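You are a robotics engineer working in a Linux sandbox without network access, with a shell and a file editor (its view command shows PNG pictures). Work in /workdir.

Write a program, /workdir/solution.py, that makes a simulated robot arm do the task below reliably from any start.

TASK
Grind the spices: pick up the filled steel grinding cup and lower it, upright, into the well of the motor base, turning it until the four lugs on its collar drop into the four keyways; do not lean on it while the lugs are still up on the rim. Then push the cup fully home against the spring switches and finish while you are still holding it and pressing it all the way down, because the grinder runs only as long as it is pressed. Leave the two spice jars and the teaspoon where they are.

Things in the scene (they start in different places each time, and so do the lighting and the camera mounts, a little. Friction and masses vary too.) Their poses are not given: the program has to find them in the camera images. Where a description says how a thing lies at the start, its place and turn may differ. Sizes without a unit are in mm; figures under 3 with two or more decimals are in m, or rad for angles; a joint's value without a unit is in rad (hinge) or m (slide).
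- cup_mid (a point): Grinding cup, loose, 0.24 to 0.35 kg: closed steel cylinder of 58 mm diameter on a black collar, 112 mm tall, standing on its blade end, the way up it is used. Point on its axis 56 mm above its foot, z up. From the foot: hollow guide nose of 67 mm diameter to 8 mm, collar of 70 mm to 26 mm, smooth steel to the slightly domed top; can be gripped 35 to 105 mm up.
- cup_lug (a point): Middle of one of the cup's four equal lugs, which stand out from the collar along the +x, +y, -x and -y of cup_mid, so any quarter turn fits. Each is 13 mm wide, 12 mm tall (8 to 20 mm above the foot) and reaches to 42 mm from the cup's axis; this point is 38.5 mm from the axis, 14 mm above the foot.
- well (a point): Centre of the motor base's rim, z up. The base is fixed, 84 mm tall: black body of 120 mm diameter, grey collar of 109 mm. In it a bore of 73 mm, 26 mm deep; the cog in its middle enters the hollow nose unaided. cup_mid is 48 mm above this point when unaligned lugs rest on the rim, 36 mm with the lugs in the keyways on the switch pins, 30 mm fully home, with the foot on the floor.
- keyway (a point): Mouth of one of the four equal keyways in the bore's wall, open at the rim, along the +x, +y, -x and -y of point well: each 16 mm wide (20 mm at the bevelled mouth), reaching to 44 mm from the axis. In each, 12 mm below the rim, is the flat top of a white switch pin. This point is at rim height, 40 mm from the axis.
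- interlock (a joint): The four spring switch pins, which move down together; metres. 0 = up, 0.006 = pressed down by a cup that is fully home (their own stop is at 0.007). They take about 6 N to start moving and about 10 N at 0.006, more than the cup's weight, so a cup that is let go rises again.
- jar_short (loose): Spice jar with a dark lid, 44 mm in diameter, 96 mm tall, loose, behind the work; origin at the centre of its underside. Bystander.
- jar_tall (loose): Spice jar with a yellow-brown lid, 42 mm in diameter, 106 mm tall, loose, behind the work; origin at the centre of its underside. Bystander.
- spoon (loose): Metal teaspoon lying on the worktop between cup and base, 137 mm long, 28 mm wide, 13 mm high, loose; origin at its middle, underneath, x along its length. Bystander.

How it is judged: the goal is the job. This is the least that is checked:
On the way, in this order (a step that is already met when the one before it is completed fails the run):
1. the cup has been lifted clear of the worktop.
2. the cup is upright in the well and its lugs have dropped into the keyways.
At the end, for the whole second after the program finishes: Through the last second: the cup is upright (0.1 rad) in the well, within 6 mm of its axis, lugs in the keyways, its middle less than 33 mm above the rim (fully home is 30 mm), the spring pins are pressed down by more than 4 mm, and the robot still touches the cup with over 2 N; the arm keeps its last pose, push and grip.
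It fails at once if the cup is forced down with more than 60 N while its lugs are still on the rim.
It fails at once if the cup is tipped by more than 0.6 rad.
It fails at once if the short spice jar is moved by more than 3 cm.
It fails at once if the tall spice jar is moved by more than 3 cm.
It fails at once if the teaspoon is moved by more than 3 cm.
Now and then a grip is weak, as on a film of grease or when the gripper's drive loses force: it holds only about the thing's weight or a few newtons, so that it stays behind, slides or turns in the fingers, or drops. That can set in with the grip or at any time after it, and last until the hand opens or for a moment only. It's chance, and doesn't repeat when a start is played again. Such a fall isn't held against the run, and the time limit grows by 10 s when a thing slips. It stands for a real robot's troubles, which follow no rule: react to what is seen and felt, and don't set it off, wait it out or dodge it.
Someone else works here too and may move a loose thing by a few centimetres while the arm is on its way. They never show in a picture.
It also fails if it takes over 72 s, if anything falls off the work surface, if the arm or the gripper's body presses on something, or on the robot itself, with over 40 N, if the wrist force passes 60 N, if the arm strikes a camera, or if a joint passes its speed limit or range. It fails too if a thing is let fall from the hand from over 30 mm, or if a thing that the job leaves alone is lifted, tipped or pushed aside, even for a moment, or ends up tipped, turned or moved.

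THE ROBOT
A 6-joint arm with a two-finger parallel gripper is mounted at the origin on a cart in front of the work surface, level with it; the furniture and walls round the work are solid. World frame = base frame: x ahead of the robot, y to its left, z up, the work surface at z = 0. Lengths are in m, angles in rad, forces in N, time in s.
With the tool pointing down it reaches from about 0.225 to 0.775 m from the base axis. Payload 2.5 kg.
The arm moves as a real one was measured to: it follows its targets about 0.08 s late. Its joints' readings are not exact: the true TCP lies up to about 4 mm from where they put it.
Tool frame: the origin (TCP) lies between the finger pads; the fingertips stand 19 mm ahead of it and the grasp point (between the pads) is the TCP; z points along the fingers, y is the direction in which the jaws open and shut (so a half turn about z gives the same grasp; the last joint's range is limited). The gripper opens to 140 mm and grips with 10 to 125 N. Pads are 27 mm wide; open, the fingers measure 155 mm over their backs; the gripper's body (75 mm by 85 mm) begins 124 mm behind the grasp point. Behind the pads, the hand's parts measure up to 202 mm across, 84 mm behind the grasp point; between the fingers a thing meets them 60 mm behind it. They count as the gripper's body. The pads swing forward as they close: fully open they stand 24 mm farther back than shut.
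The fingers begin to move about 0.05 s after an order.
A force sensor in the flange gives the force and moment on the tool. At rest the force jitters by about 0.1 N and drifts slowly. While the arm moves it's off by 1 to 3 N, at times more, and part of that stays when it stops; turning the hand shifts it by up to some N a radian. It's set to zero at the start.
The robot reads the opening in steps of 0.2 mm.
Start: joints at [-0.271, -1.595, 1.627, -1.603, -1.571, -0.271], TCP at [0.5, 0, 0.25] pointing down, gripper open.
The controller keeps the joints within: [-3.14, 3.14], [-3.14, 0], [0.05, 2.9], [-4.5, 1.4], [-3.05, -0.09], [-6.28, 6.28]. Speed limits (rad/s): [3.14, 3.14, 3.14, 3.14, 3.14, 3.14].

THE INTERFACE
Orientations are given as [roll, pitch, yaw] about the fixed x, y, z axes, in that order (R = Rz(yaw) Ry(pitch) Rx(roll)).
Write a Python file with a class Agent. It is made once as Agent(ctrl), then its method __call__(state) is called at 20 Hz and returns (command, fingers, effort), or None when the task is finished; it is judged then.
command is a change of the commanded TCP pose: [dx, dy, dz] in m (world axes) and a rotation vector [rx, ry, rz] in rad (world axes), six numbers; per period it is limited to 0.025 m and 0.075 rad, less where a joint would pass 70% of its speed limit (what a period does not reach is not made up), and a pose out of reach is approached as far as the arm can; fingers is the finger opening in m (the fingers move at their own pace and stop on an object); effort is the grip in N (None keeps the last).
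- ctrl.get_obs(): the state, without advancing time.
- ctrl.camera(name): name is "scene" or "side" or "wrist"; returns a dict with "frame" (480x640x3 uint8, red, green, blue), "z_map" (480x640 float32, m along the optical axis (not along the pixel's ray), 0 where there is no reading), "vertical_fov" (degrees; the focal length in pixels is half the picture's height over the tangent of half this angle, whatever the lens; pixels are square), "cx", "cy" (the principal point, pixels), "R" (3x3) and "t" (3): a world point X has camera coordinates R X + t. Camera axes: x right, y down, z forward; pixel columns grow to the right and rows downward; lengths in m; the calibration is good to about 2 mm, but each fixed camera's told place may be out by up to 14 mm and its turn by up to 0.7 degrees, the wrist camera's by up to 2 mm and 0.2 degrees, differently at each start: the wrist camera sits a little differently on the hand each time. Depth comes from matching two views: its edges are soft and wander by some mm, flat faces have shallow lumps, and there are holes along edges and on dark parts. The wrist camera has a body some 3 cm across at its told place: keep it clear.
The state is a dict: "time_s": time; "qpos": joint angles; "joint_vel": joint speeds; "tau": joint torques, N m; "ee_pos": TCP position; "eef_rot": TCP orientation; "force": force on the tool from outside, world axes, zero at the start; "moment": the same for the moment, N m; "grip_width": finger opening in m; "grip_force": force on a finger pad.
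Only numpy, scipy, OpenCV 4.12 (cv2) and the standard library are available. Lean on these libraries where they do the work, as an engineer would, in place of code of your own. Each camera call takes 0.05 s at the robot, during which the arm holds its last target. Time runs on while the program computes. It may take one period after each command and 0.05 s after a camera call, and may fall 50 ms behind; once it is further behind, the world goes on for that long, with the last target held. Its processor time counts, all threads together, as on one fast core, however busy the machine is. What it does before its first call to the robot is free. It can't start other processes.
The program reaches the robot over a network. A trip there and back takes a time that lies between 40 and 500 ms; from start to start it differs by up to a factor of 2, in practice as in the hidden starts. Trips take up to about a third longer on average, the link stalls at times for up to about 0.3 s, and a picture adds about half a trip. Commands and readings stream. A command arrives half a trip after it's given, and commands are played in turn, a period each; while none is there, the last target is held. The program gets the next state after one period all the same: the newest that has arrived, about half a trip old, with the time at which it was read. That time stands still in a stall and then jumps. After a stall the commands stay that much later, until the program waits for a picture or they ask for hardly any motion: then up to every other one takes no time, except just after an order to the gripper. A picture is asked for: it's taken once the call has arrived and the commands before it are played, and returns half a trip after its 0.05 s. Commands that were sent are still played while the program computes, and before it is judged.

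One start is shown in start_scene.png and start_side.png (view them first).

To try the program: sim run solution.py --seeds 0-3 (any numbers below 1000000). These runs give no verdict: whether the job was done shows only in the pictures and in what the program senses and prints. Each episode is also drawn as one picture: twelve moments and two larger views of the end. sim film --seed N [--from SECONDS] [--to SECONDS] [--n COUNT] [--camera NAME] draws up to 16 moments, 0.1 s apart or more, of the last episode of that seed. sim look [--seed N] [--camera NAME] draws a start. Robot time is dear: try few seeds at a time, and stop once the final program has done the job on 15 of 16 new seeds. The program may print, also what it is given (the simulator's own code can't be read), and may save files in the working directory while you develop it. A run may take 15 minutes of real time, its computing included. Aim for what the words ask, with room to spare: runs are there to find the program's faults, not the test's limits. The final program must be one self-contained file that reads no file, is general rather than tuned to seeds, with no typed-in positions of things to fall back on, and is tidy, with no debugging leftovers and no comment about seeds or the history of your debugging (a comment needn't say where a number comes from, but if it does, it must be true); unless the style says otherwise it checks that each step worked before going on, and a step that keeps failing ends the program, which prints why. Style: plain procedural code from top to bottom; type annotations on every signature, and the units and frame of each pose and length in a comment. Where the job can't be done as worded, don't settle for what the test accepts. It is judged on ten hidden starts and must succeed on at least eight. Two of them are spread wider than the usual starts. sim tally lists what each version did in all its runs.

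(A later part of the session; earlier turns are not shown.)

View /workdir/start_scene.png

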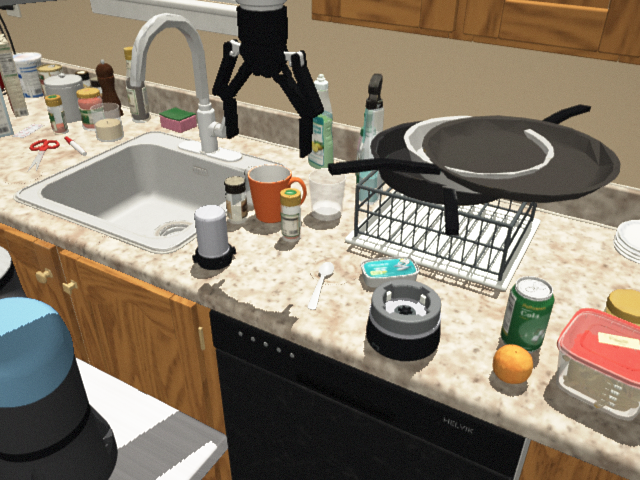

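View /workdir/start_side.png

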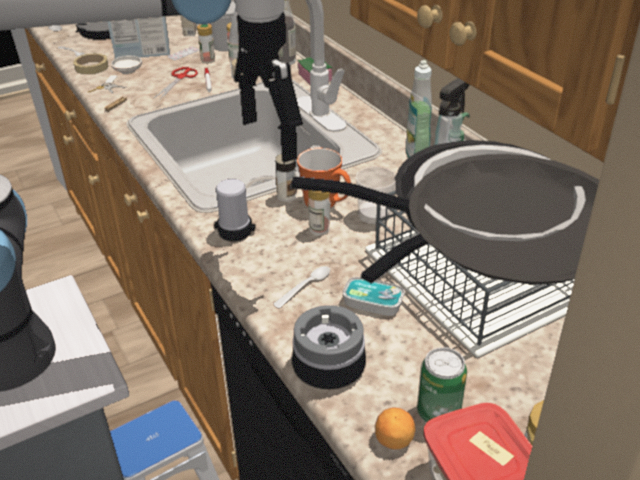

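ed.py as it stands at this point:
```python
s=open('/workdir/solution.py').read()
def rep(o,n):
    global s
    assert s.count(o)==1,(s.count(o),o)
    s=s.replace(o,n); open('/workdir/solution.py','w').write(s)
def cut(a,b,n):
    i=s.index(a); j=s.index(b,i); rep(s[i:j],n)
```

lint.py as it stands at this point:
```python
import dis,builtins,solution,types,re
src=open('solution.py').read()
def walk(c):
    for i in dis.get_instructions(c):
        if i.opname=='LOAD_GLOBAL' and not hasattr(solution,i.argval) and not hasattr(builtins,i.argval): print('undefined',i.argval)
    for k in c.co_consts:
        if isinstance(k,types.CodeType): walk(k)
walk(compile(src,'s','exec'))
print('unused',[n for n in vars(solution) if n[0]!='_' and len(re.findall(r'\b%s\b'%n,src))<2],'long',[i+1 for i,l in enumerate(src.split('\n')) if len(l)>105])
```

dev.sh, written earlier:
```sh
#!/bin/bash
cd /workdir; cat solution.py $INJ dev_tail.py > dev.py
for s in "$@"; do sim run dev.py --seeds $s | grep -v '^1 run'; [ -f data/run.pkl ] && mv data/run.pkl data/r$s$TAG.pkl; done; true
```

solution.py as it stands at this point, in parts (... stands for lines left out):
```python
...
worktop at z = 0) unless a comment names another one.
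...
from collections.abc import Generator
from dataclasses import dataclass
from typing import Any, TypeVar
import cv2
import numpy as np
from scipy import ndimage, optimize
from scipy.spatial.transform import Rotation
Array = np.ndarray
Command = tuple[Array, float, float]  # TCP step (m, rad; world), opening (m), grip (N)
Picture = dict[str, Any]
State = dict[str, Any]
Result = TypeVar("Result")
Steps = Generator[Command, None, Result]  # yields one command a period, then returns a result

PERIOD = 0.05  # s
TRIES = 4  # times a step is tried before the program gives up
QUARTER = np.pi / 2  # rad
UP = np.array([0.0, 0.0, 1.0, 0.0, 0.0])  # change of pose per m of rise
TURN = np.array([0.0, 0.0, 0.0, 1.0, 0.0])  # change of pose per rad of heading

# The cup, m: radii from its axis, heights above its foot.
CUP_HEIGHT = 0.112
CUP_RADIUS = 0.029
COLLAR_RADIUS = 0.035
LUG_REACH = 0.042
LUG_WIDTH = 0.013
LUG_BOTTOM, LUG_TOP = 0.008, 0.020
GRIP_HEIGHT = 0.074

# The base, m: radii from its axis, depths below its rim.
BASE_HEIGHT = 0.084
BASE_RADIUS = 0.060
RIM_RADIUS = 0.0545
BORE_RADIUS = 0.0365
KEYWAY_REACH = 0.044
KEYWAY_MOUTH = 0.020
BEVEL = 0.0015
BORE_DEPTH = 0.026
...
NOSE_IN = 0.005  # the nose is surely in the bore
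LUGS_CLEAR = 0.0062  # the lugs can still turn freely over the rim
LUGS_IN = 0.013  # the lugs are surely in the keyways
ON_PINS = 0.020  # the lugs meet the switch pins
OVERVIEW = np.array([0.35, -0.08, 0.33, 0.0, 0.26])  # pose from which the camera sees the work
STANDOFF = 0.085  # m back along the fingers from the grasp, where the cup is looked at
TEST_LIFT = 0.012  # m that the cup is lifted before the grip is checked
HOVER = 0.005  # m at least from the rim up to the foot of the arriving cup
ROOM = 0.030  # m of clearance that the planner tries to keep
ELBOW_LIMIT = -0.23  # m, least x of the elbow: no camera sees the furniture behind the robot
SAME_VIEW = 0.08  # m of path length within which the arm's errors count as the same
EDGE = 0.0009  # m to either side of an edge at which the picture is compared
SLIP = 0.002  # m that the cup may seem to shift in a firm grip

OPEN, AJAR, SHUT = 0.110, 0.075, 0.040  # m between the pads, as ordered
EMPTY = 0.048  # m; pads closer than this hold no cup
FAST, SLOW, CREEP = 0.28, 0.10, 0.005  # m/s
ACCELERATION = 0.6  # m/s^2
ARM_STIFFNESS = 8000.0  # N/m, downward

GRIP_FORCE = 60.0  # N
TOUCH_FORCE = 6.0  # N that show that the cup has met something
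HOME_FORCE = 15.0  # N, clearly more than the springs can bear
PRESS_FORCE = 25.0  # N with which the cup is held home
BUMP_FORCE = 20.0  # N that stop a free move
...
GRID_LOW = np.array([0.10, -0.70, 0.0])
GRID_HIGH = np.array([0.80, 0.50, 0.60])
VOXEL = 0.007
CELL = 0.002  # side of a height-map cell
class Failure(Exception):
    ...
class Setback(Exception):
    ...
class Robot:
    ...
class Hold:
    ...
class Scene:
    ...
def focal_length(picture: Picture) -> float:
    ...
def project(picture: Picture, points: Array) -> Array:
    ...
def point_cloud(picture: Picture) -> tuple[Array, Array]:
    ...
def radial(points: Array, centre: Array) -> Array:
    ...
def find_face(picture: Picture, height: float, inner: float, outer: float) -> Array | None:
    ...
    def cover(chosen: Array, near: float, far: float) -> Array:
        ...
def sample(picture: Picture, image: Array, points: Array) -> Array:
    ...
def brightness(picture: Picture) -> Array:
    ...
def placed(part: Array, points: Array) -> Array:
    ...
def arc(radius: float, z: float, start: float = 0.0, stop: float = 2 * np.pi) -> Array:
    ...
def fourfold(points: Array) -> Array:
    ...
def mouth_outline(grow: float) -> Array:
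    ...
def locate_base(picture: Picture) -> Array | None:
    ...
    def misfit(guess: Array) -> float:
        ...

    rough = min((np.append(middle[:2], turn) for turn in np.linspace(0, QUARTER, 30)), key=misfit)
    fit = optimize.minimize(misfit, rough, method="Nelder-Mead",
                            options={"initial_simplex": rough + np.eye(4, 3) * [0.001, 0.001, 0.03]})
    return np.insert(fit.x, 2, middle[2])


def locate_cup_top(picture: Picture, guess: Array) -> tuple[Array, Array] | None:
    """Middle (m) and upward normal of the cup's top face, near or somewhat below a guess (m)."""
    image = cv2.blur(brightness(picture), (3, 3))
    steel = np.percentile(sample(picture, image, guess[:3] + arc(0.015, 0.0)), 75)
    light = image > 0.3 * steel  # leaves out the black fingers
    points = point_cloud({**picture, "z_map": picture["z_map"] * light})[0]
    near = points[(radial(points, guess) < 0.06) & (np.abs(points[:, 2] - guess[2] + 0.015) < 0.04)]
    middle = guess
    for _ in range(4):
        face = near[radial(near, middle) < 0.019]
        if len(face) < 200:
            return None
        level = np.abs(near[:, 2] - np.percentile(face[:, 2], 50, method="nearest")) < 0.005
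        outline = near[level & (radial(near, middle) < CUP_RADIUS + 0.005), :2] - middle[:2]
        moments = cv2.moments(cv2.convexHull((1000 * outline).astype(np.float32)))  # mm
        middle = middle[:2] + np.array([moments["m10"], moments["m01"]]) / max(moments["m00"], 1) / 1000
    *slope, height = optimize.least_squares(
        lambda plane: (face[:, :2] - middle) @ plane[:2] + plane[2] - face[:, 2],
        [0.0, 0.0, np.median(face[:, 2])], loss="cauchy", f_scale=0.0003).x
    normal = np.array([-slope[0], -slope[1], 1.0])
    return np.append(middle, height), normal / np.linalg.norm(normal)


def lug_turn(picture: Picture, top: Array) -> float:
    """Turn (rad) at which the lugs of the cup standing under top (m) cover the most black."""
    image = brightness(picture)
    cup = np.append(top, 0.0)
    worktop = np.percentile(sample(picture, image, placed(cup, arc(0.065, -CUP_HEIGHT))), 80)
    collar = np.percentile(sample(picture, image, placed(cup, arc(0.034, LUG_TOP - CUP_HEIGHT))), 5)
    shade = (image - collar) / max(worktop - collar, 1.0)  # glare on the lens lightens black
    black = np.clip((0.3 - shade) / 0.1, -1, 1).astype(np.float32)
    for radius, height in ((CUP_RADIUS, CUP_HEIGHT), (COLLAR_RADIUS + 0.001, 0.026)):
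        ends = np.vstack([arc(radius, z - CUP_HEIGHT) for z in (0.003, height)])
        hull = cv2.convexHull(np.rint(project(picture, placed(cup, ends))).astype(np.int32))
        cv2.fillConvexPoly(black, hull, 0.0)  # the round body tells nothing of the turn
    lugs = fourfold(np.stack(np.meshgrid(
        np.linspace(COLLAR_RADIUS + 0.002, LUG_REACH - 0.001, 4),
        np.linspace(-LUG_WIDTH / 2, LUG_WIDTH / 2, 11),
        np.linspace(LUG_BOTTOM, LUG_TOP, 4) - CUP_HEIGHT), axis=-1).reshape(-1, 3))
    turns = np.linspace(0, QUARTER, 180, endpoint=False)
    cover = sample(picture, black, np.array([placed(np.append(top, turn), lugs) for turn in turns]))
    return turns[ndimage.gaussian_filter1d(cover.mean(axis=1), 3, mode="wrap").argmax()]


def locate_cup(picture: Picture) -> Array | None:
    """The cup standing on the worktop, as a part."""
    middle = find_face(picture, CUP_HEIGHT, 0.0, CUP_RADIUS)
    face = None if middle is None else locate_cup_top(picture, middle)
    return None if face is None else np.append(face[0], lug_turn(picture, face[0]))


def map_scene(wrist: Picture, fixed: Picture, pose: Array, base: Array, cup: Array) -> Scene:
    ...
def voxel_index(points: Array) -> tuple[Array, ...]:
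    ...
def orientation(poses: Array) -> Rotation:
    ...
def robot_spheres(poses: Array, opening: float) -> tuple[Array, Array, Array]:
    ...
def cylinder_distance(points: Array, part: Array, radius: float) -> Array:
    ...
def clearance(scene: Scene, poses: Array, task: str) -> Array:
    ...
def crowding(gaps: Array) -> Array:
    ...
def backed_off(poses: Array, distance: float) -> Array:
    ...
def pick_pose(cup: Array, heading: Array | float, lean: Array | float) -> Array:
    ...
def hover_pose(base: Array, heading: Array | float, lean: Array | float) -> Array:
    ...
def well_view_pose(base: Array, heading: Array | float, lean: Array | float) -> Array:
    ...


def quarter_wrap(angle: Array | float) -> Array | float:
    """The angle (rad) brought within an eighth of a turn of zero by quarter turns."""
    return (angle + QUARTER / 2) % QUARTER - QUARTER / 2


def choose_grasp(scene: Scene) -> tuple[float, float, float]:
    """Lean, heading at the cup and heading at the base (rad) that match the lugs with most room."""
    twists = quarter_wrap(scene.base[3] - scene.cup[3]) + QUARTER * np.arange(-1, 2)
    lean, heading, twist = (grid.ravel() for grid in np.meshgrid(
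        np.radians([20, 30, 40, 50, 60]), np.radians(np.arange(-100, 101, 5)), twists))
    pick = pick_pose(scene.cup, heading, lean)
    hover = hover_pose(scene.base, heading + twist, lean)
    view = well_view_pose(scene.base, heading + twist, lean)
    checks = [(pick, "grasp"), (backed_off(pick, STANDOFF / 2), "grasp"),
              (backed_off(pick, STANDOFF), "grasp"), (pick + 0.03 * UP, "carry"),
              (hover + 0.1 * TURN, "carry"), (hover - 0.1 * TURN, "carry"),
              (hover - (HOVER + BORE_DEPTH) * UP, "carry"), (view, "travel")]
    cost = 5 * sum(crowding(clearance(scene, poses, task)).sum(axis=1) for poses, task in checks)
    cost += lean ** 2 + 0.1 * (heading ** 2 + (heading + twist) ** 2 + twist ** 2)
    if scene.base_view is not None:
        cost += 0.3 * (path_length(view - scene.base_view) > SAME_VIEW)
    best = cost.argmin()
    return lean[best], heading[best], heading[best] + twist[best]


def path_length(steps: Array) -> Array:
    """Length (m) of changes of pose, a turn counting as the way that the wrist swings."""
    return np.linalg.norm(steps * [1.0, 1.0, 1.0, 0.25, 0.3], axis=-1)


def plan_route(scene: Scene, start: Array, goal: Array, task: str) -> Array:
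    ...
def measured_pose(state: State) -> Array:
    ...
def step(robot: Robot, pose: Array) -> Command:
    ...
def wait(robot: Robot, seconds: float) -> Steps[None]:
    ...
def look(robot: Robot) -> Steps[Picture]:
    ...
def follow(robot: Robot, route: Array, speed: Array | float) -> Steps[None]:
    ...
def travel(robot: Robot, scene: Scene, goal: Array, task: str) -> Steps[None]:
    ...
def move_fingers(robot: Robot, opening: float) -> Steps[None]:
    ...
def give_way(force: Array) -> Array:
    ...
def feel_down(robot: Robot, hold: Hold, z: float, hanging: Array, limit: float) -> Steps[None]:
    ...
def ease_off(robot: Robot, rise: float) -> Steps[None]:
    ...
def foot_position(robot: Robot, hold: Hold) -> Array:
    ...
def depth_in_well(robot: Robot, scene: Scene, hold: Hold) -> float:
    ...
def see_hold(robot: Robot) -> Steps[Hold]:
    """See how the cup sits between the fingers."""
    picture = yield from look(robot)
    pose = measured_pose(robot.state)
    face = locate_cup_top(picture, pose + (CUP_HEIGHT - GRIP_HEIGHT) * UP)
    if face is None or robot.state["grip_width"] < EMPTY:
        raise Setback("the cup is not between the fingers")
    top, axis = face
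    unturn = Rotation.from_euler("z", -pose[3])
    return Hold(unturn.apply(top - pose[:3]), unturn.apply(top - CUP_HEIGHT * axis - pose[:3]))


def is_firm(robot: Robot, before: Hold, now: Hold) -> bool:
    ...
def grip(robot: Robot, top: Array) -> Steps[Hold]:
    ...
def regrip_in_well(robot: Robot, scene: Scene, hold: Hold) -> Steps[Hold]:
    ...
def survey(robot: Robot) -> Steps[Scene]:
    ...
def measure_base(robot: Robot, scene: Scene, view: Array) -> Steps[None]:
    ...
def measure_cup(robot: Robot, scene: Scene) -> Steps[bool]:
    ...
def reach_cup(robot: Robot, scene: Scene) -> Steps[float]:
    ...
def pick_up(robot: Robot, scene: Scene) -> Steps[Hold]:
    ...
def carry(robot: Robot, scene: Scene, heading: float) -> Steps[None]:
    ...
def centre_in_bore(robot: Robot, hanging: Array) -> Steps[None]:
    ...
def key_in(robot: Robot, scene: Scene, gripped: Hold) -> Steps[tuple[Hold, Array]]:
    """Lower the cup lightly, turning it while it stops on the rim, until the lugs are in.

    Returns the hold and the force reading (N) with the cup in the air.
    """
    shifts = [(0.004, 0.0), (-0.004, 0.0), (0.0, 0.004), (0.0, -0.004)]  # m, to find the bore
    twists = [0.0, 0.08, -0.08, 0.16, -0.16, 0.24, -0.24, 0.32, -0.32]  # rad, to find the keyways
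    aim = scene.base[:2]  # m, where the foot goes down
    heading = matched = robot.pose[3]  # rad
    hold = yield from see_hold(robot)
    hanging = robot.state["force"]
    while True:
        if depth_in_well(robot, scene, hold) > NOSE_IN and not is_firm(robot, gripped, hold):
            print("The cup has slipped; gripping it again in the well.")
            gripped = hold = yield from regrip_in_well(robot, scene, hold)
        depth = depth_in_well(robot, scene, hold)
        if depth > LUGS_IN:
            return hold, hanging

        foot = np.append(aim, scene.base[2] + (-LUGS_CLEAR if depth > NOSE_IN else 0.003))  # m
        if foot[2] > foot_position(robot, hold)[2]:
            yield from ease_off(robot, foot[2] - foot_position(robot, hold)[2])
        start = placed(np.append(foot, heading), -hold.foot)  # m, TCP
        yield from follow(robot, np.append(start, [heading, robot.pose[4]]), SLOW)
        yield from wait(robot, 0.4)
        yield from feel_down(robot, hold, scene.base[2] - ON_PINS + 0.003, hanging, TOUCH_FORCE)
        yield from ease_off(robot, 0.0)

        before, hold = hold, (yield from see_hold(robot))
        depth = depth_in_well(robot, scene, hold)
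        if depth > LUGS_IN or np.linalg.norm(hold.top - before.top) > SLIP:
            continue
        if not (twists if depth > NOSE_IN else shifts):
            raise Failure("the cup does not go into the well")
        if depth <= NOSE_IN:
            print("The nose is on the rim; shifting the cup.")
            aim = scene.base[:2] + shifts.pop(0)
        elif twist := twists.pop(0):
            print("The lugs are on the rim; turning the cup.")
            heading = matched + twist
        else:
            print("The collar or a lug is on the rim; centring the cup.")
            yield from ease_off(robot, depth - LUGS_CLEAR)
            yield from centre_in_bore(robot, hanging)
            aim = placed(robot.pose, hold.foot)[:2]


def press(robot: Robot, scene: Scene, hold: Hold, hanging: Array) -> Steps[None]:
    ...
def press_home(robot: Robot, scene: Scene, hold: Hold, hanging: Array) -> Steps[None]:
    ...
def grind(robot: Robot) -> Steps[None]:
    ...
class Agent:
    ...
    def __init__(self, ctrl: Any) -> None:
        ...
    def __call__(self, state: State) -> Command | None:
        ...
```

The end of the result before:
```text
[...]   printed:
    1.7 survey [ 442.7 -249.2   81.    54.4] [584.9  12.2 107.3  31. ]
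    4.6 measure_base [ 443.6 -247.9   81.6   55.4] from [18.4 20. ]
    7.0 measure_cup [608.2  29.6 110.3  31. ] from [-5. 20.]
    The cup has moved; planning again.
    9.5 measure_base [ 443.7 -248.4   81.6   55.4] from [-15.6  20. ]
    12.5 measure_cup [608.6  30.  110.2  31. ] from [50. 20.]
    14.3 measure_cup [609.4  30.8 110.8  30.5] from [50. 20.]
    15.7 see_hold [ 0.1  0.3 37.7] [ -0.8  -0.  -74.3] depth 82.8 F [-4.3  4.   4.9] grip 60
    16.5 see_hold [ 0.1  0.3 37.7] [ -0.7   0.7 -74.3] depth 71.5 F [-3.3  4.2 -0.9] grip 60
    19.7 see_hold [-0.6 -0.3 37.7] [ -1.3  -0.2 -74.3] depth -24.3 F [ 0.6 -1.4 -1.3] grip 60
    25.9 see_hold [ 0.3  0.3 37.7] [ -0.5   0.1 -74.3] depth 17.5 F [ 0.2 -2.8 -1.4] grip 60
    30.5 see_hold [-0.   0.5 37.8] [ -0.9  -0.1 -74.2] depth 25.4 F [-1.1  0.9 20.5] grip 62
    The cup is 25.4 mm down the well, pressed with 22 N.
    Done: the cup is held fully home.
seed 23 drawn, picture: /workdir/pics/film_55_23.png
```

```bash
cd /workdir; cat > a9.py <<'E'
from solution import *
import pickle,sys
def rect(p,part,z,draw):
    g=np.linspace(.06,-.06,300); X,Y=np.meshgrid(g,g,indexing='ij')
    px=project(p,placed(part,np.dstack([X,Y,0*X+z]))).astype(np.float32)
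    im=cv2.remap((255*(p['frame'][...,::-1]/255)**.9).astype(np.uint8),px[...,0],px[...,1],cv2.INTER_CUBIC)
    for q in draw: cv2.circle(im,(int(round((.06-q[1])/.12*299)),int(round((.06-q[0])/.12*299))),1,(0,0,255),-1)
    return im
cols=[]
for s in sys.argv[1:]:
    d=pickle.load(open(f'data/r{s}.pkl','rb'))
    cols.append(np.vstack([rect(d['pics'][k][1],locate_base(d['pics'][k][1]),0,np.vstack([mouth_outline(0),arc(RIM_RADIUS,0)])[::2]) for k in (0,2)]))
cv2.imwrite('pics/m.png',np.hstack(cols))
E
python3 a9.py 20 23 8b 3 22; python3 - <<'E'
from solution import *
import pickle
for s,t in (('3',6.7),('13',6.2),('2',6.2),('8b',6.3),('20',6.4),('23',5.6)):
    d=pickle.load(open(f'data/r{s}.pkl','rb')); c=locate_cup(d['pics'][0][1])
    st=min((x[0] for x in d['log']),key=lambda x:abs(x['time_s']-t)); print(s,np.linalg.norm(st['ee_pos']-c[:3]+[0,0,.056]).round(3),radial(st['ee_pos'],c).round(3))
E
sim film --seed 21 --from 10 --to 22 --n 12 --camera side
```

View /workdir/pics/m.png

View /workdir/pics/film_55_23.png

```text
3 0.291 0.273
13 0.252 0.225
2 0.176 0.146
8b 0.154 0.111
20 0.259 0.236
23 0.275 0.253
picture: /workdir/pics/part_1_21.png
```

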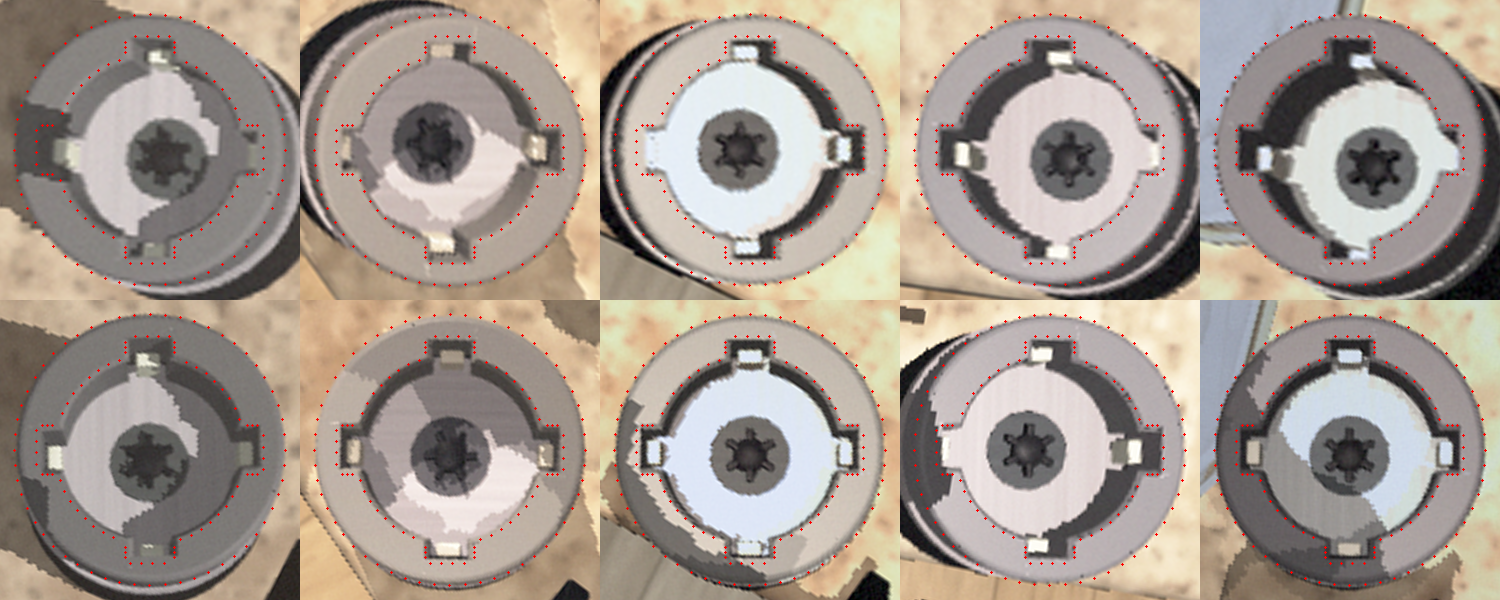

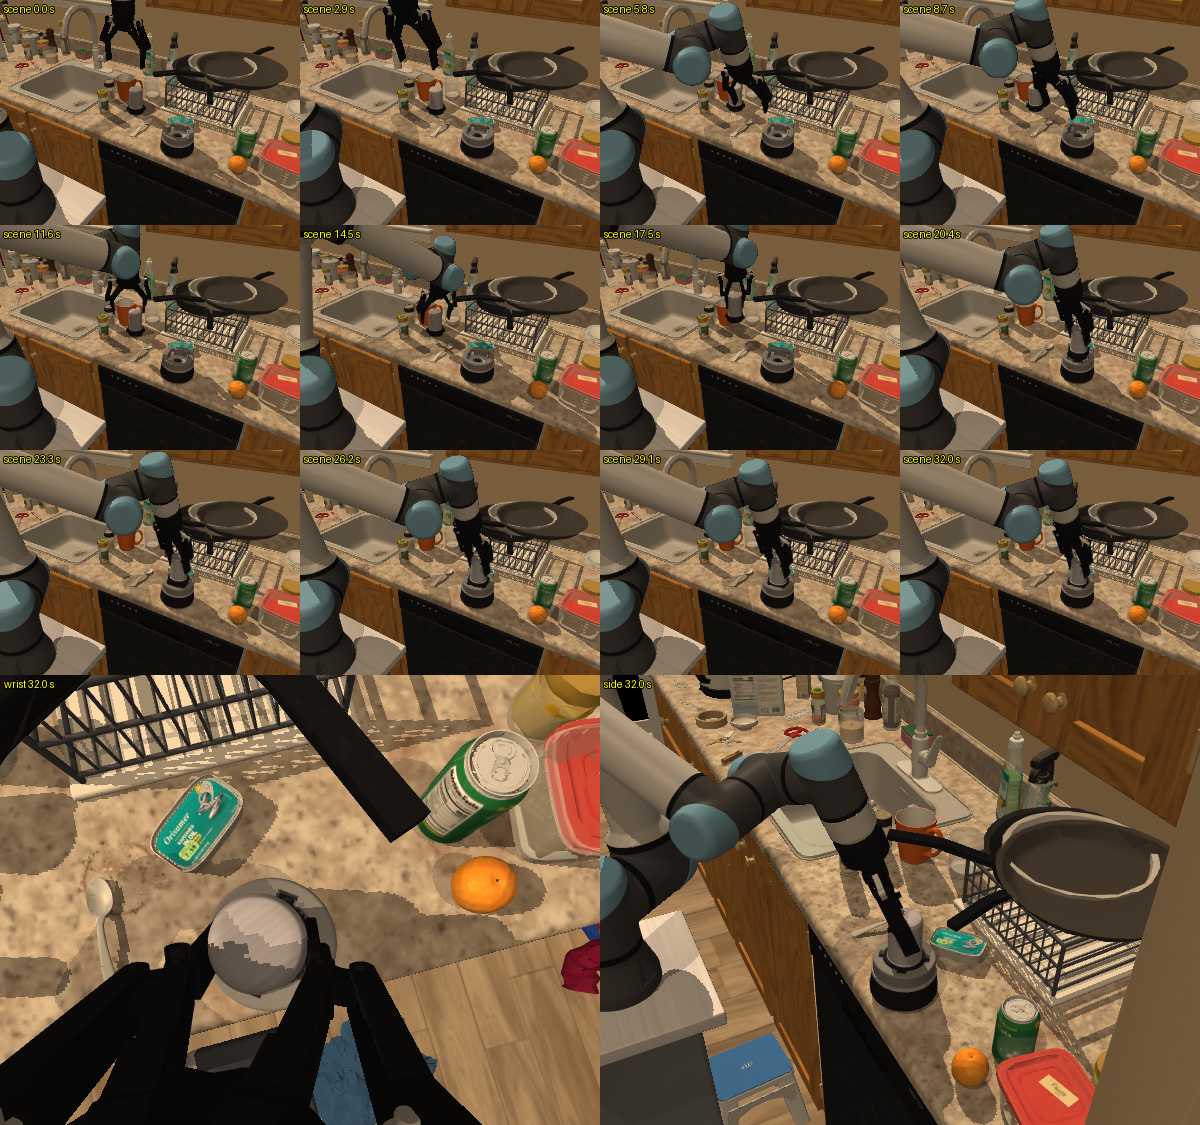

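```bash
cd /workdir; python3 - <<'E'
from ed import *
rep("TRIES = 4","TRIES = 6")
rep("0.110, 0.075, 0.040","0.110, 0.090, 0.040")
rep("""per rad of heading
""","""per rad of heading
LEAN = np.array([0.0, 0.0, 0.0, 0.0, 1.0])  # change of pose per rad of lean
""")
rep('''    if face is None or robot.state["grip_width"] < EMPTY:''','''    if face is None:''')
rep('''    shifts = [(0.004, 0.0), (-0.004, 0.0), (0.0, 0.004), (0.0, -0.004)]  # m, to find the bore
''','''    shifts = [0.0045 * np.array([np.cos(angle), np.sin(angle)])  # m, to find the bore
              for angle in np.radians([0, 120, 240, 60, 180, 300])]
''')
rep('''    hold = yield from see_hold(robot)
    hanging = robot.state["force"]
    while True:
''','''    hold = yield from hold_upright(robot)
    hanging = robot.state["force"]
    for _ in range(len(shifts) + len(twists) + TRIES):
''')
rep('''            raise Failure("the cup does not go into the well")
''','''            break
''')
rep('''            aim = placed(robot.pose, hold.foot)[:2]
''','''            aim = placed(robot.pose, hold.foot)[:2]
    raise Failure("the cup does not go into the well")
''')
rep('''def grip(''','''def hold_upright(robot: Robot) -> Steps[Hold]:
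    """See how the cup hangs and, if it has swung between the pads, lean the hand to right it."""
    hold = yield from see_hold(robot)
    swing = np.arcsin((hold.foot[0] - hold.top[0]) / CUP_HEIGHT)  # rad, foot forward
    if abs(swing) < 0.035:
        return hold
    print("The cup has swung in the fingers; righting it.")
    yield from follow(robot, robot.pose - swing * LEAN, SLOW)
    return (yield from see_hold(robot))


def grip(''')
E
python3 lint.py
cat > a10.py <<'E'
import solution,pickle,glob,numpy as np
src=open('solution.py').read()
V={'0.3':src}
for k in (.12,.18,.24):
    V['b%.2f'%k]=src.replace("light = image > 0.3 * steel","black=np.percentile(sample(picture,image,guess[:3]+arc(.037,-.01)),5); black=min(black,.3*steel); light = image > black+%f*(steel-black)"%k)
M={}
for k,v in V.items(): M[k]={'__name__':'solution'}; exec(v,M[k])
np.set_printoptions(precision=1,suppress=True,sign=' ',floatmode='fixed')
for f in sorted(glob.glob('data/r*.pkl')):
    d=pickle.load(open(f,'rb')); o=[]
    for k,m in M.items():
        r=[]
        for n,p,st in [x for x in d['pics'] if x[2]['grip_width']<.06][-5:]:
            pose=solution.measured_pose(st); t,a=m['locate_cup_top'](p,pose+.038*solution.UP); r.append(solution.Rotation.from_euler('z',-pose[3]).apply(t-pose[:3])[:2]*1000)
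        o+=[k,np.median(r,0),np.ptp(r,axis=0).max().round(1),'|']
    print(f[5:-4].ljust(4),*o)
E
python3 a10.py
cat > a11.py <<'E'
from solution import *
import pickle,sys
from multiprocessing import Pool
np.set_printoptions(precision=3,suppress=True,linewidth=200)
print([robot_spheres((OVERVIEW+[abs(a)/4,a,0,0,0])[None],OPEN)[2] for a in (0,-.14,.14)])
d=pickle.load(open('data/o00.pkl','rb'))
sc=map_scene(d['wrist'],d['scene'],OVERVIEW,locate_base(d['wrist']),locate_cup(d['wrist']))
def go(i):
    g=np.random.default_rng(i)
    L=[g.uniform(.42,.54),g.uniform(0,.16)]; R=[g.uniform(.42,.53),g.uniform(-.36,-.17)]
    b,c=(L,R) if i%2 else (R,L)
    sc.base=np.r_[b,.082,g.uniform(0,1.57)]; sc.cup=np.r_[c,.11,g.uniform(0,1.57)]
    l,h,h2=choose_grasp(sc)
    pk=pick_pose(sc.cup,h,l); vw=well_view_pose(sc.base,h2,l); so=backed_off(pk,STANDOFF)
    heights = np.linspace(HOVER, 0.025, 6)
    hovers = hover_pose(sc.base, h2, l) + np.outer(heights - HOVER, UP)
    k=(crowding(clearance(sc, hovers, "carry")).sum(axis=1) + 0.5 * crowding(heights)).argmin(); hv=hovers[k]
    r=[(plan_route(sc,OVERVIEW,vw,'travel'),'travel'),(plan_route(sc,vw,so,'travel'),'travel'),(np.linspace(so,pk,8),'grasp'),(plan_route(sc,pk+.012*UP,hv,'carry'),'carry'),(hv[None],'carry')]
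    cl=np.array([clearance(sc,*x).min() for x in r]); sl=min(robot_spheres(x[0],OPEN)[2].min() for x in r)
    foot=r[3][0][:,:3]-[0,0,GRIP_HEIGHT]; ob=cylinder_distance(foot,sc.base,.102).min()
    low=foot[radial(foot,sc.cup)>.04,2].min()
    return cl.min(),sl,ob,low,l,f'{sc.base[:2]} {sc.cup[:2]} {np.degrees([l,h,h2]).round()} {cl} slack {sl:.3f} overbase {ob:.4f} minx {foot[:,0].min():.3f} low {low:.3f}'
with Pool(4) as p: R=p.map(go,range(200))
for r in R:
    if r[0]<.012 or r[1]<.015 or r[2]<.0045 or r[3]<.025: print(r[-1])
print(np.unique(np.degrees([r[4] for r in R]).round(),return_counts=True),np.percentile([r[3] for r in R],[0,10,50]))
E
OMP_NUM_THREADS=1 python3 a11.py
```

```text
unused ['Agent'] long []
r0   0.3 [ 0.0 -0.1] 0.7 | b0.12 [ 0.1 -0.1] 0.1 | b0.18 [ 0.1 -0.1] 0.1 | b0.24 [ 0.1 -0.1] 0.2 |
r1   0.3 [ 0.2  1.7] 0.2 | b0.12 [ 0.2  0.8] 0.2 | b0.18 [ 0.2  1.6] 0.2 | b0.24 [ 0.2  1.6] 0.2 |
r10  0.3 [ 0.8  1.4] 1.3 | b0.12 [ 0.8  1.4] 1.3 | b0.18 [ 0.8  1.4] 1.3 | b0.24 [ 0.8  1.4] 1.3 |
r13  0.3 [ 0.3 -0.8] 0.2 | b0.12 [ 0.2 -0.8] 0.2 | b0.18 [ 0.3 -0.7] 0.2 | b0.24 [ 0.3 -0.8] 0.2 |
r2   0.3 [ 0.1  0.2] 0.2 | b0.12 [-0.1  0.2] 0.5 | b0.18 [ 0.0  0.2] 0.2 | b0.24 [ 0.0  0.2] 0.2 |
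r20  0.3 [ 0.1  0.3] 0.3 | b0.12 [ 0.1  0.3] 0.4 | b0.18 [ 0.1  0.3] 0.4 | b0.24 [ 0.1  0.3] 0.3 |
r21  0.3 [ 0.0  0.4] 0.4 | b0.12 [-0.0  0.4] 0.2 | b0.18 [-0.0  0.4] 0.5 | b0.24 [-0.0  0.4] 0.5 |
r22  0.3 [ 0.2  0.1] 0.3 | b0.12 [ 0.2  0.2] 0.3 | b0.18 [ 0.2  0.2] 0.2 | b0.24 [ 0.2  0.1] 0.3 |
r23  0.3 [ 0.1  0.3] 0.9 | b0.12 [ 0.1  0.3] 0.4 | b0.18 [ 0.1  0.3] 1.0 | b0.24 [ 0.1  0.3] 0.9 |
r3   0.3 [ 0.2  0.2] 0.3 | b0.12 [ 0.2  0.2] 0.3 | b0.18 [ 0.2  0.2] 0.3 | b0.24 [ 0.2  0.2] 0.3 |
r4a  0.3 [ 0.1  0.5] 0.2 | b0.12 [ 0.1  0.5] 0.2 | b0.18 [ 0.1  0.5] 0.2 | b0.24 [ 0.1  0.6] 0.1 |
r5   0.3 [ 0.0  0.1] 0.3 | b0.12 [ 0.1  0.0] 0.3 | b0.18 [ 0.0 -0.0] 0.3 | b0.24 [ 0.0 -0.0] 0.3 |
r6   0.3 [ 0.1 -0.1] 0.4 | b0.12 [-0.1 -0.4] 0.5 | b0.18 [-0.1 -0.2] 0.4 | b0.24 [ 0.1 -0.0] 0.4 |
r7   0.3 [ 0.1  0.8] 0.2 | b0.12 [ 0.1  0.8] 0.2 | b0.18 [ 0.1  0.8] 0.2 | b0.24 [ 0.1  0.8] 0.1 |
r8b  0.3 [ 0.1  0.9] 0.2 | b0.12 [ 0.1  1.0] 0.2 | b0.18 [ 0.1  1.0] 0.2 | b0.24 [ 0.1  0.9] 0.2 |
[array([0.068]), array([0.156]), array([0.033])]
[ 0.51  -0.343] [0.451 0.048] [60. 65. 53.] [ 0.015  0.015  0.042 -0.015 -0.007] slack 0.068 overbase 0.0047 minx 0.376 low 0.087
[ 0.527 -0.345] [0.533 0.082] [60. 50. 71.] [ 0.02   0.02   0.03  -0.017 -0.006] slack 0.044 overbase 0.0050 minx 0.374 low 0.083
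[ 0.461 -0.289] [0.485 0.055] [ 20.  30. -28.] [0.028 0.028 0.051 0.011 0.011] slack 0.068 overbase 0.0050 minx 0.404 low 0.087
[ 0.511 -0.332] [0.535 0.033] [ 60. -55.  69.] [ 0.021  0.021  0.036 -0.016 -0.012] slack 0.022 overbase 0.0048 minx 0.421 low 0.032
[ 0.441 -0.326] [0.45  0.151] [ 20. -10.   1.] [0.056 0.03  0.051 0.006 0.006] slack 0.045 overbase 0.0050 minx 0.412 low 0.087
[ 0.451 -0.344] [0.468 0.115] [ 20. -20.  17.] [0.039 0.03  0.051 0.002 0.002] slack 0.059 overbase 0.0050 minx 0.402 low 0.085
[ 0.504 -0.354] [0.522 0.142] [60. 60. 35.] [ 0.024  0.024  0.028 -0.011 -0.001] slack 0.066 overbase 0.0045 minx 0.379 low 0.081
[ 0.461 -0.299] [0.439 0.092] [ 20. -10. -36.] [0.029 0.03  0.051 0.001 0.001] slack 0.049 overbase 0.0050 minx 0.405 low 0.087
[ 0.518 -0.283] [0.442 0.064] [ 50. -50. -35.] [ 0.022  0.022  0.026 -0.003 -0.003] slack 0.029 overbase 0.0050 minx 0.432 low 0.087
[ 0.524 -0.349] [0.508 0.111] [60. 65. 44.] [ 0.015  0.015  0.025 -0.016 -0.001] slack 0.068 overbase 0.0045 minx 0.369 low 0.083
[ 0.477 -0.359] [0.494 0.092] [30. 15. 67.] [ 0.031  0.029  0.052 -0.007 -0.007] slack 0.049 overbase 0.0050 minx 0.378 low 0.087
[ 0.447 -0.32 ] [0.457 0.141] [ 20.  15. -12.] [0.052 0.03  0.051 0.    0.   ] slack 0.051 overbase 0.0050 minx 0.412 low 0.087
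[ 0.506 -0.305] [0.493 0.12 ] [  50. -100.  -31.] [ 0.022  0.022  0.02  -0.016 -0.016] slack 0.026 overbase 0.0050 minx 0.413 low 0.087
[ 0.445 -0.338] [0.521 0.001] [ 20. -20.  16.] [0.042 0.03  0.051 0.006 0.006] slack 0.062 overbase 0.0050 minx 0.404 low 0.087
[ 0.488 -0.289] [0.494 0.028] [ 40. -85. -33.] [0.024 0.024 0.049 0.002 0.002] slack 0.037 overbase 0.0050 minx 0.405 low 0.087
[ 0.477 -0.281] [0.465 0.109] [ 40. -85. -34.] [0.026 0.026 0.053 0.011 0.011] slack 0.052 overbase 0.0050 minx 0.409 low 0.087
[ 0.459 -0.297] [0.492 0.012] [ 20. -50. -34.] [0.029 0.029 0.051 0.009 0.009] slack 0.068 overbase 0.0050 minx 0.402 low 0.087
[ 0.499 -0.351] [0.449 0.126] [50. 70. 76.] [ 0.03   0.03   0.054 -0.007 -0.007] slack 0.052 overbase 0.0050 minx 0.359 low 0.087
[ 0.452 -0.352] [0.52  0.095] [ 20. -10.  24.] [0.036 0.029 0.051 0.004 0.004] slack 0.068 overbase 0.0050 minx 0.396 low 0.087
[ 0.511 -0.304] [0.439 0.094] [ 50. -55. -35.] [ 0.028  0.026  0.054 -0.016 -0.016] slack 0.028 overbase 0.0046 minx 0.415 low 0.087
[ 0.444 -0.336] [0.521 0.111] [20. 30. -4.] [0.057 0.029 0.051 0.006 0.006] slack 0.068 overbase 0.0050 minx 0.412 low 0.087
[ 0.508 -0.357] [0.434 0.135] [60. 80. 42.] [ 0.016  0.016  0.03  -0.001 -0.001] slack 0.068 overbase 0.0049 minx 0.385 low 0.087
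[ 0.525 -0.179] [0.441 0.14 ] [ 60. -60.  22.] [0.039 0.029 0.054 0.008 0.026] slack 0.019 overbase 0.0148 minx 0.441 low 0.097
[ 0.451 -0.319] [0.532 0.15 ] [ 20.  25. -21.] [0.045 0.032 0.049 0.    0.   ] slack 0.058 overbase 0.0050 minx 0.404 low 0.087
[ 0.462 -0.32 ] [0.519 0.028] [ 30. -55. -26.] [ 0.041  0.03   0.051 -0.011 -0.011] slack 0.042 overbase 0.0050 minx 0.404 low 0.087
[ 0.527 -0.218] [0.514 0.126] [ 60. -60.   5.] [0.018 0.018 0.024 0.011 0.024] slack 0.021 overbase 0.0164 minx 0.500 low 0.098
[ 0.498 -0.318] [0.5   0.099] [ 60. -45.  49.] [ 0.031  0.031  0.051 -0.018 -0.018] slack 0.018 overbase 0.0050 minx 0.487 low 0.081
[ 0.453 -0.342] [0.515 0.01 ] [30.  0. 20.] [0.044 0.03  0.052 0.002 0.002] slack 0.046 overbase 0.0050 minx 0.406 low 0.087
[ 0.467 -0.296] [0.516 0.061] [ 30. -15. -38.] [0.024 0.024 0.052 0.006 0.006] slack 0.049 overbase 0.0050 minx 0.405 low 0.084
[ 0.506 -0.296] [0.421 0.149] [ 50.  60. -34.] [ 0.018  0.018  0.032 -0.011 -0.011] slack 0.024 overbase 0.0050 minx 0.414 low 0.087
[ 0.442 -0.322] [0.49  0.106] [20. 10. -5.] [0.057 0.032 0.051 0.006 0.006] slack 0.068 overbase 0.0050 minx 0.414 low 0.085
[ 0.46  -0.329] [0.429 0.057] [ 50.  60. -11.] [ 0.059  0.041  0.054 -0.007 -0.007] slack 0.055 overbase 0.0050 minx 0.414 low 0.087
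[ 0.498 -0.316] [0.506 0.027] [ 60. -75.  39.] [ 0.031  0.03   0.038 -0.018 -0.018] slack 0.014 overbase 0.0050 minx 0.498 low 0.087
[ 0.485 -0.302] [0.44  0.148] [ 50. -55. -46.] [ 0.023  0.023  0.054 -0.008 -0.008] slack 0.026 overbase 0.0050 minx 0.407 low 0.087
[ 0.521 -0.282] [0.53  0.133] [ 50. 100. -28.] [ 0.025  0.022  0.004 -0.003 -0.003] slack 0.028 overbase 0.0050 minx 0.420 low 0.087
[ 0.481 -0.321] [0.489 0.107] [ 60. -65.  -6.] [ 0.03   0.03   0.051 -0.016 -0.016] slack 0.013 overbase 0.0050 minx 0.481 low 0.085
[ 0.472 -0.303] [0.44  0.051] [ 40. -85. -40.] [ 0.032  0.03   0.053 -0.003 -0.003] slack 0.046 overbase 0.0050 minx 0.404 low 0.087
[ 0.529 -0.236] [0.484 0.013] [ 50. -70.  -7.] [0.037 0.035 0.054 0.007 0.013] slack 0.030 overbase 0.0050 minx 0.473 low 0.087
(array([20., 30., 40., 50., 60.]), array([85, 35, 35, 30, 15])) [0.032 0.081 0.098]
```

```bash
cd /workdir; python3 - <<'E'
from ed import *
cut("def locate_cup_top","def lug_turn",'''def locate_cup_top(picture: Picture, guess: Array) -> tuple[Array, Array] | None:
    """Middle (m) and upward normal of the cup's top face, near or somewhat below a guess (m)."""
    image = cv2.blur(brightness(picture), (3, 3))
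    steel = np.percentile(sample(picture, image, guess[:3] + arc(0.018, 0.0)), 80)
    light = (image > 0.3 * steel).astype(np.uint8)  # leaves out fingers and other black things
    points = point_cloud({**picture, "z_map": picture["z_map"] * light})[0]
    near = points[(radial(points, guess) < 0.06) & (np.abs(points[:, 2] - guess[2] + 0.015) < 0.04)]
    unsmeared = sample(picture, cv2.erode(light, np.ones((9, 9), np.uint8)), near) > 0
    middle = guess[:2]
    for _ in range(4):
        face = near[unsmeared & (radial(near, middle) < 0.019)]
        if len(face) < 100:
            return None
        level = np.abs(near[:, 2] - np.percentile(face[:, 2], 50, method="nearest")) < 0.005
        disc = near[level & (radial(near, middle) < CUP_RADIUS + 0.005), :2]
        outline = cv2.convexHull(disc.astype(np.float32))[:, 0]
        middle = optimize.least_squares(lambda centre: radial(outline, centre) - TOP_RADIUS,
                                        disc.mean(axis=0), loss="cauchy", f_scale=0.001).x
    *slope, height = optimize.least_squares(
        lambda plane: (face[:, :2] - middle) @ plane[:2] + plane[2] - face[:, 2],
        [0.0, 0.0, np.median(face[:, 2])], loss="cauchy", f_scale=0.0003).x
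    normal = np.array([-slope[0], -slope[1], 1.0])
    return np.append(middle, height), normal / np.linalg.norm(normal)


''')
rep("CUP_RADIUS = 0.029\n","CUP_RADIUS = 0.029\nTOP_RADIUS = 0.0268  # inside the rounded shoulder\n")
E
cat > a12.py <<'E'
from solution import *
import pickle,glob,time
np.set_printoptions(precision=1,suppress=True,sign=' ',floatmode='fixed')
g=np.random.default_rng(0); E=[]
for f in sorted(glob.glob('data/r*.pkl')):
    d=pickle.load(open(f,'rb')); r=[]
    for n,p,st in [x for x in d['pics'] if x[2]['grip_width']<.06][-5:]:
        pose=measured_pose(st); t0=time.process_time(); t,a=locate_cup_top(p,pose+.038*UP); dt=time.process_time()-t0; un=Rotation.from_euler('z',-pose[3])
        r.append(np.r_[un.apply(t-pose[:3])[:2],un.apply(t-.112*a-pose[:3])[:2]]*1000)
    for k in range(6):
        fr=p['frame'].copy(); c=project(p,t)+g.uniform(-45,45,2); cv2.line(fr,tuple(c.astype(int)),tuple((c+[g.uniform(-100,100),-150]).astype(int)),(15,15,15),45)
        t2,a2=locate_cup_top({**p,'frame':fr},pose+.038*UP); E.append([np.linalg.norm(t2-t)*1000,np.linalg.norm(t2-t-.112*(a2-a))*1000])
    print(f[5:-4].ljust(4),np.median(r,0),np.ptp(r,axis=0),[locate_cup(d['pics'][k][1])*[1000,1000,1000,57.3] for k in (0,3)])
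print(np.percentile(E,[50,90,100],axis=0),dt)
E
python3 lint.py; python3 a12.py
```

```text
unused ['Agent'] long []
r0   [ 0.1 -0.2 -0.7  0.3] [ 0.2  0.1  0.4  0.2] [array([ 466.8,   49.6,  109.8,    1.5]), array([ 468.6,   49.7,  110.0,    1.0])]
r1   [ 0.3  1.4 -0.7  1.6] [ 0.3  0.5  0.3  0.7] [array([ 438.7, -312.7,  110.3,   32.5]), array([ 440.5, -314.1,  110.1,   31.5])]
r10  [ 0.9  1.4  0.3  1.4] [ 0.3  0.4  0.5  0.4] [array([ 521.5,   39.5,  109.4,   54.5]), array([ 521.4,   41.7,  108.6,   55.0])]
r13  [ 0.3 -0.9  0.0 -0.6] [ 0.2  0.4  0.9  0.5] [array([ 474.0, -120.3,  108.4,   85.5]), array([ 456.6, -147.6,  110.1,   83.0])]
r2   [ 0.1 -0.1 -0.5 -0.3] [ 0.1  0.4  0.5  0.6] [array([ 554.6,   20.3,  105.7,   57.5]), array([ 572.3,   12.7,  108.0,   58.0])]
r20  [ 0.2  0.3 -0.8  0.4] [ 0.3  0.4  0.4  0.7] [array([ 470.1, -339.2,  111.0,   16.5]), array([ 450.3, -325.7,  110.7,   16.0])]
r21  [ 0.0  0.2 -0.6 -0.2] [ 0.1  0.2  0.4  0.4] [array([ 465.0,   70.0,  109.0,   73.0]), array([ 465.0,   71.3,  110.3,   72.5])]
r22  [ 0.2 -0.2 -0.3 -0.2] [ 0.2  0.4  0.6  0.4] [array([ 452.9, -289.5,  107.4,   49.5]), array([ 453.9, -288.1,  107.9,   50.0])]
r23  [ 0.2  0.0 -0.8 -0.2] [ 0.3  0.2  0.5  0.7] [array([ 584.6,   12.5,  107.3,   31.5]), array([ 608.1,   29.6,  110.3,   31.0])]
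r3   [ 0.2  0.0 -0.3  0.3] [ 0.3  0.2  0.6  0.4] [array([ 511.3, -260.2,  110.5,   82.5]), array([ 500.2, -238.5,  110.5,   82.0])]
r4a  [ 0.1  0.3 -0.7  0.5] [ 0.1  0.5  0.4  0.3] [array([ 477.8,   71.7,  106.4,    1.0]), array([ 479.1,   72.7,  107.8,    1.0])]
r5   [ 0.0 -0.1 -0.7  0.2] [ 0.2  0.2  0.5  0.7] [array([ 437.3, -165.3,  107.8,   46.0]), array([ 438.5, -164.8,  108.5,   46.0])]
r6   [ 0.1 -0.2 -0.4  0.1] [ 0.3  0.2  0.2  0.5] [array([ 594.7,   17.0,  108.9,   26.0]), array([ 598.5,   17.2,  111.2,   25.5])]
r7   [ 0.1  0.6 -0.7  0.9] [ 0.2  0.3  1.0  0.8] [array([ 465.6, -323.9,  109.6,   15.5]), array([ 466.8, -323.8,  109.5,   14.5])]
r8b  [ 0.2  0.8 -0.7  0.7] [ 0.3  0.3  0.4  0.3] [array([ 474.2,  101.7,  109.4,   59.0]), array([ 483.8,  116.0,  110.0,   59.0])]
[[ 0.2  0.3]
 [ 0.5  0.9]
 [ 1.0  4.5]] 0.12496787600000658
```

```bash
cd /workdir; mk(){ cat > $1 <<E

_st=step; _W={'n':None,'used':False}
def step(r,p):
    c,o,e=_st(r,p)
    if _W['n'] is not None:
        _W['n']+=1
        if o>.07 or _W['n']>$4: _W['n']=None
        elif _W['n']>$3: o,e=$5,10
    return c,o,e
_f=$2
def $2(*a):
    if not _W['used']: _W.update(n=0,used=True)
    return (yield from _f(*a))
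E
}; mk inj3.py carry 1 16 .07; mk inj4.py feel_down 10 9999 .0585; mk inj5.py press 1 9999 .0578
python3 - <<'E'
s=open('solution.py').read(); i=s.index('def choose_grasp'); open('inj5.py','a').write(s[i:s.index('def path_length')].replace('[20, 30, 40, 50, 60]','[60]'))
E
INJ=inj3.py TAG=c ./dev.sh 9; INJ=inj4.py TAG=d ./dev.sh 11; INJ=inj5.py TAG=e ./dev.sh 12
```

```text
seed 9: ran (43.09 s, 2.17 s of it while the program computed)
  peaks (forces smoothed over 0.04 s; joint_speed as a share of its limit): {'wrist_N': 24.48, 'joint_speed': 0.42}; upsets: ['grinder_cup was moved 22 mm at 6.5 s']
  printed:
    1.7 survey [488.7 137.5  80.5  25.4] [ 462.8 -177.3  109.4   42. ]
    5.0 measure_base [489.7 136.7  82.5  25.2] from [-6.6 30. ]
    7.5 measure_cup [ 445.5 -186.4  109.4   41.5] from [10. 30.]
    The cup has moved; planning again.
    9.0 measure_cup [ 446.  -186.8  109.8   41.5] from [10. 20.]
    10.8 measure_cup [ 446.6 -186.5  110.1   41.5] from [10. 20.]
    12.4 see_hold [ 0.3 -0.7 37.9] [ -0.5  -0.1 -74.1] depth 84.3 F [-4.3  3.   7.7] grip 59
    13.4 see_hold [ 0.2 -0.7 37.9] [ -0.2  -0.3 -74.1] depth 72.8 F [-0.4  0.1 -3.1] grip 60
    Setback: the cup dropped out of the fingers.
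    18.2 measure_cup [ 442.5 -184.7  109.4   40.5] from [ 0.  14.9]
    20.3 measure_cup [ 443.7 -184.2  109.7   40.5] from [10. 20.]
    22.1 measure_cup [ 444.1 -183.8  110.1   40. ] from [10. 20.]
    23.6 see_hold [ 0.4 -0.9 37.8] [ -0.2  -0.2 -74.2] depth 84.3 F [-4.7  3.   7.6] grip 59
    24.6 see_hold [ 0.2 -0.7 37.8] [ -0.4  -0.  -74.2] depth 72.8 F [-0.2  0.4 -2.6] grip 60
    27.3 see_hold [ 0.2 -1.2 35.3] [ -1.3  -1.3 -76.7] depth -21.9 F [-1.3 -0.6 -1.9] grip 63
    34.0 see_hold [ 0.4 -1.  35.4] [ -1.2  -0.9 -76.6] depth 17.3 F [-0.7 -0.6 -2.9] grip 63
    The cup has slipped; gripping it again in the well.
    35.6 see_hold [-1.3 -0.2 32.9] [ -1.2  -0.9 -79.1] depth 19.8 F [-0.4 -0.4 -0.1] grip 0
    37.1 see_hold [-0.1 -0.7 37.5] [ -0.   -0.9 -74.5] depth 20.1 F [-2.4  1.4  3.4] grip 60
    41.6 see_hold [-0.3 -0.7 37.6] [ -0.2  -1.1 -74.4] depth 26.1 F [-4.2  1.6 21.3] grip 61
    The cup is 26.1 mm down the well, pressed with 23 N.
    Done: the cup is held fully home.
seed 9 drawn, picture: /workdir/pics/film_56_9.png
seed 11: ran (31.83 s, 1.17 s of it while the program computed)
  peaks (forces smoothed over 0.04 s; joint_speed as a share of its limit): {'wrist_N': 21.52, 'joint_speed': 0.25}
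  printed:
    1.6 survey [ 418.7 -260.7   83.    47. ] [458.8  71.7 109.2  85. ]
    4.3 measure_base [ 419.8 -260.4   81.7   46.9] from [-18.  20.]
    6.7 measure_cup [460.9  75.1 109.3  86. ] from [20. 20.]
    8.4 measure_cup [462.   75.7 109.4  85.5] from [20. 20.]
    9.7 see_hold [ 0.4 -0.4 38. ] [ -0.4  -0.4 -74. ] depth 84.2 F [-1.2 -0.5  1.2] grip 33
    10.5 see_hold [ 0.1 -0.6 37.9] [ -0.7  -0.9 -74.1] depth 72.7 F [-0.1 -0.9 -2.3] grip 33
    The grip is weak; standing the cup down to grip it again.
    14.3 measure_cup [461.7  75.6 109.4  85. ] from [20. 20.]
    15.7 see_hold [-0.1 -0.3 37.8] [ -0.7  -0.3 -74.2] depth 84.2 F [-3.7  0.3  5.2] grip 59
    16.5 see_hold [ 0.2 -0.6 37.8] [ -0.7  -0.5 -74.1] depth 72.7 F [-0.5 -0.7 -3.1] grip 60
    19.3 see_hold [-0.  -0.7 37.8] [ -1.   -0.5 -74.2] depth -24.5 F [-2.3  0.7 -2.9] grip 60
    25.1 see_hold [-0.  -0.4 37.8] [ -0.8  -0.4 -74.2] depth 17.4 F [-2.1  0.2 -3.2] grip 60
    30.4 see_hold [ 0.  -0.4 37.9] [ -0.9  -0.6 -74.1] depth 26.6 F [-5.1  3.9 20. ] grip 62
    The cup is 26.6 mm down the well, pressed with 23 N.
    Done: the cup is held fully home.
seed 11 drawn, picture: /workdir/pics/film_57_11.png
seed 12: ran (42.28 s, 1.12 s of it while the program computed)
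  peaks (forces smoothed over 0.04 s; joint_speed as a share of its limit): {'wrist_N': 22.79, 'joint_speed': 0.7}
  printed:
    1.6 survey [ 459.5 -228.    82.9   13.9] [550.1  84.6 110.3  64. ]
    4.8 measure_base [ 460.5 -224.9   82.5   13.7] from [ 9.9 60. ]
       tight travel 19
    7.8 measure_cup [551.   86.4 114.3  65.5] from [-30.  60.]
    9.5 measure_cup [550.4  87.  113.8  65.5] from [-30.  60.]
    10.9 see_hold [ 0.5  0.8 37.9] [  1.2   0.3 -74.1] depth 80.6 F [-3.6  0.9  2.7] grip 59
    11.7 see_hold [ 0.4  0.9 37.9] [  1.9   0.2 -74.1] depth 69.3 F [ 0.7  0.5 -4. ] grip 60
       tight carry -6
    16.9 see_hold [ 0.5  0.6 37.7] [  0.4   0.3 -74.3] depth -24.3 F [ 1.3  0.4 -3.6] grip 60
    21.5 see_hold [-0.   0.5 37.7] [  0.2   0.4 -74.3] depth 10.6 F [-0.3 -3.2 -6.6] grip 60
    The collar or a lug is on the rim; centring the cup.
    28.7 see_hold [ 0.6  0.3 37.7] [  0.7   0.6 -74.3] depth 17.6 F [ 0.9  0.1 -3.8] grip 61
    33.5 see_hold [-0.9  0.8 44. ] [  0.1   1.  -68. ] depth 23.7 F [-0.2 -0.1  3.6] grip 3
    The cup is 23.7 mm down the well, pressed with 7 N.
    It is not held home; gripping it again.
    35.0 see_hold [ 0.   0.2 44.3] [  0.8   0.7 -67.7] depth 19.9 F [ 1.  -0.5 -0.9] grip 0
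    36.3 see_hold [ 0.8  0.7 37.6] [  0.1   0.9 -74.4] depth 20.2 F [-2.7  0.   1.6] grip 60
    40.8 see_hold [ 1.1  0.7 37.8] [  1.    1.6 -74.2] depth 26.3 F [ 0.   1.9 19.8] grip 61
    The cup is 26.3 mm down the well, pressed with 23 N.
    Done: the cup is held fully home.
seed 12 drawn, picture: /workdir/pics/film_58_12.png
```

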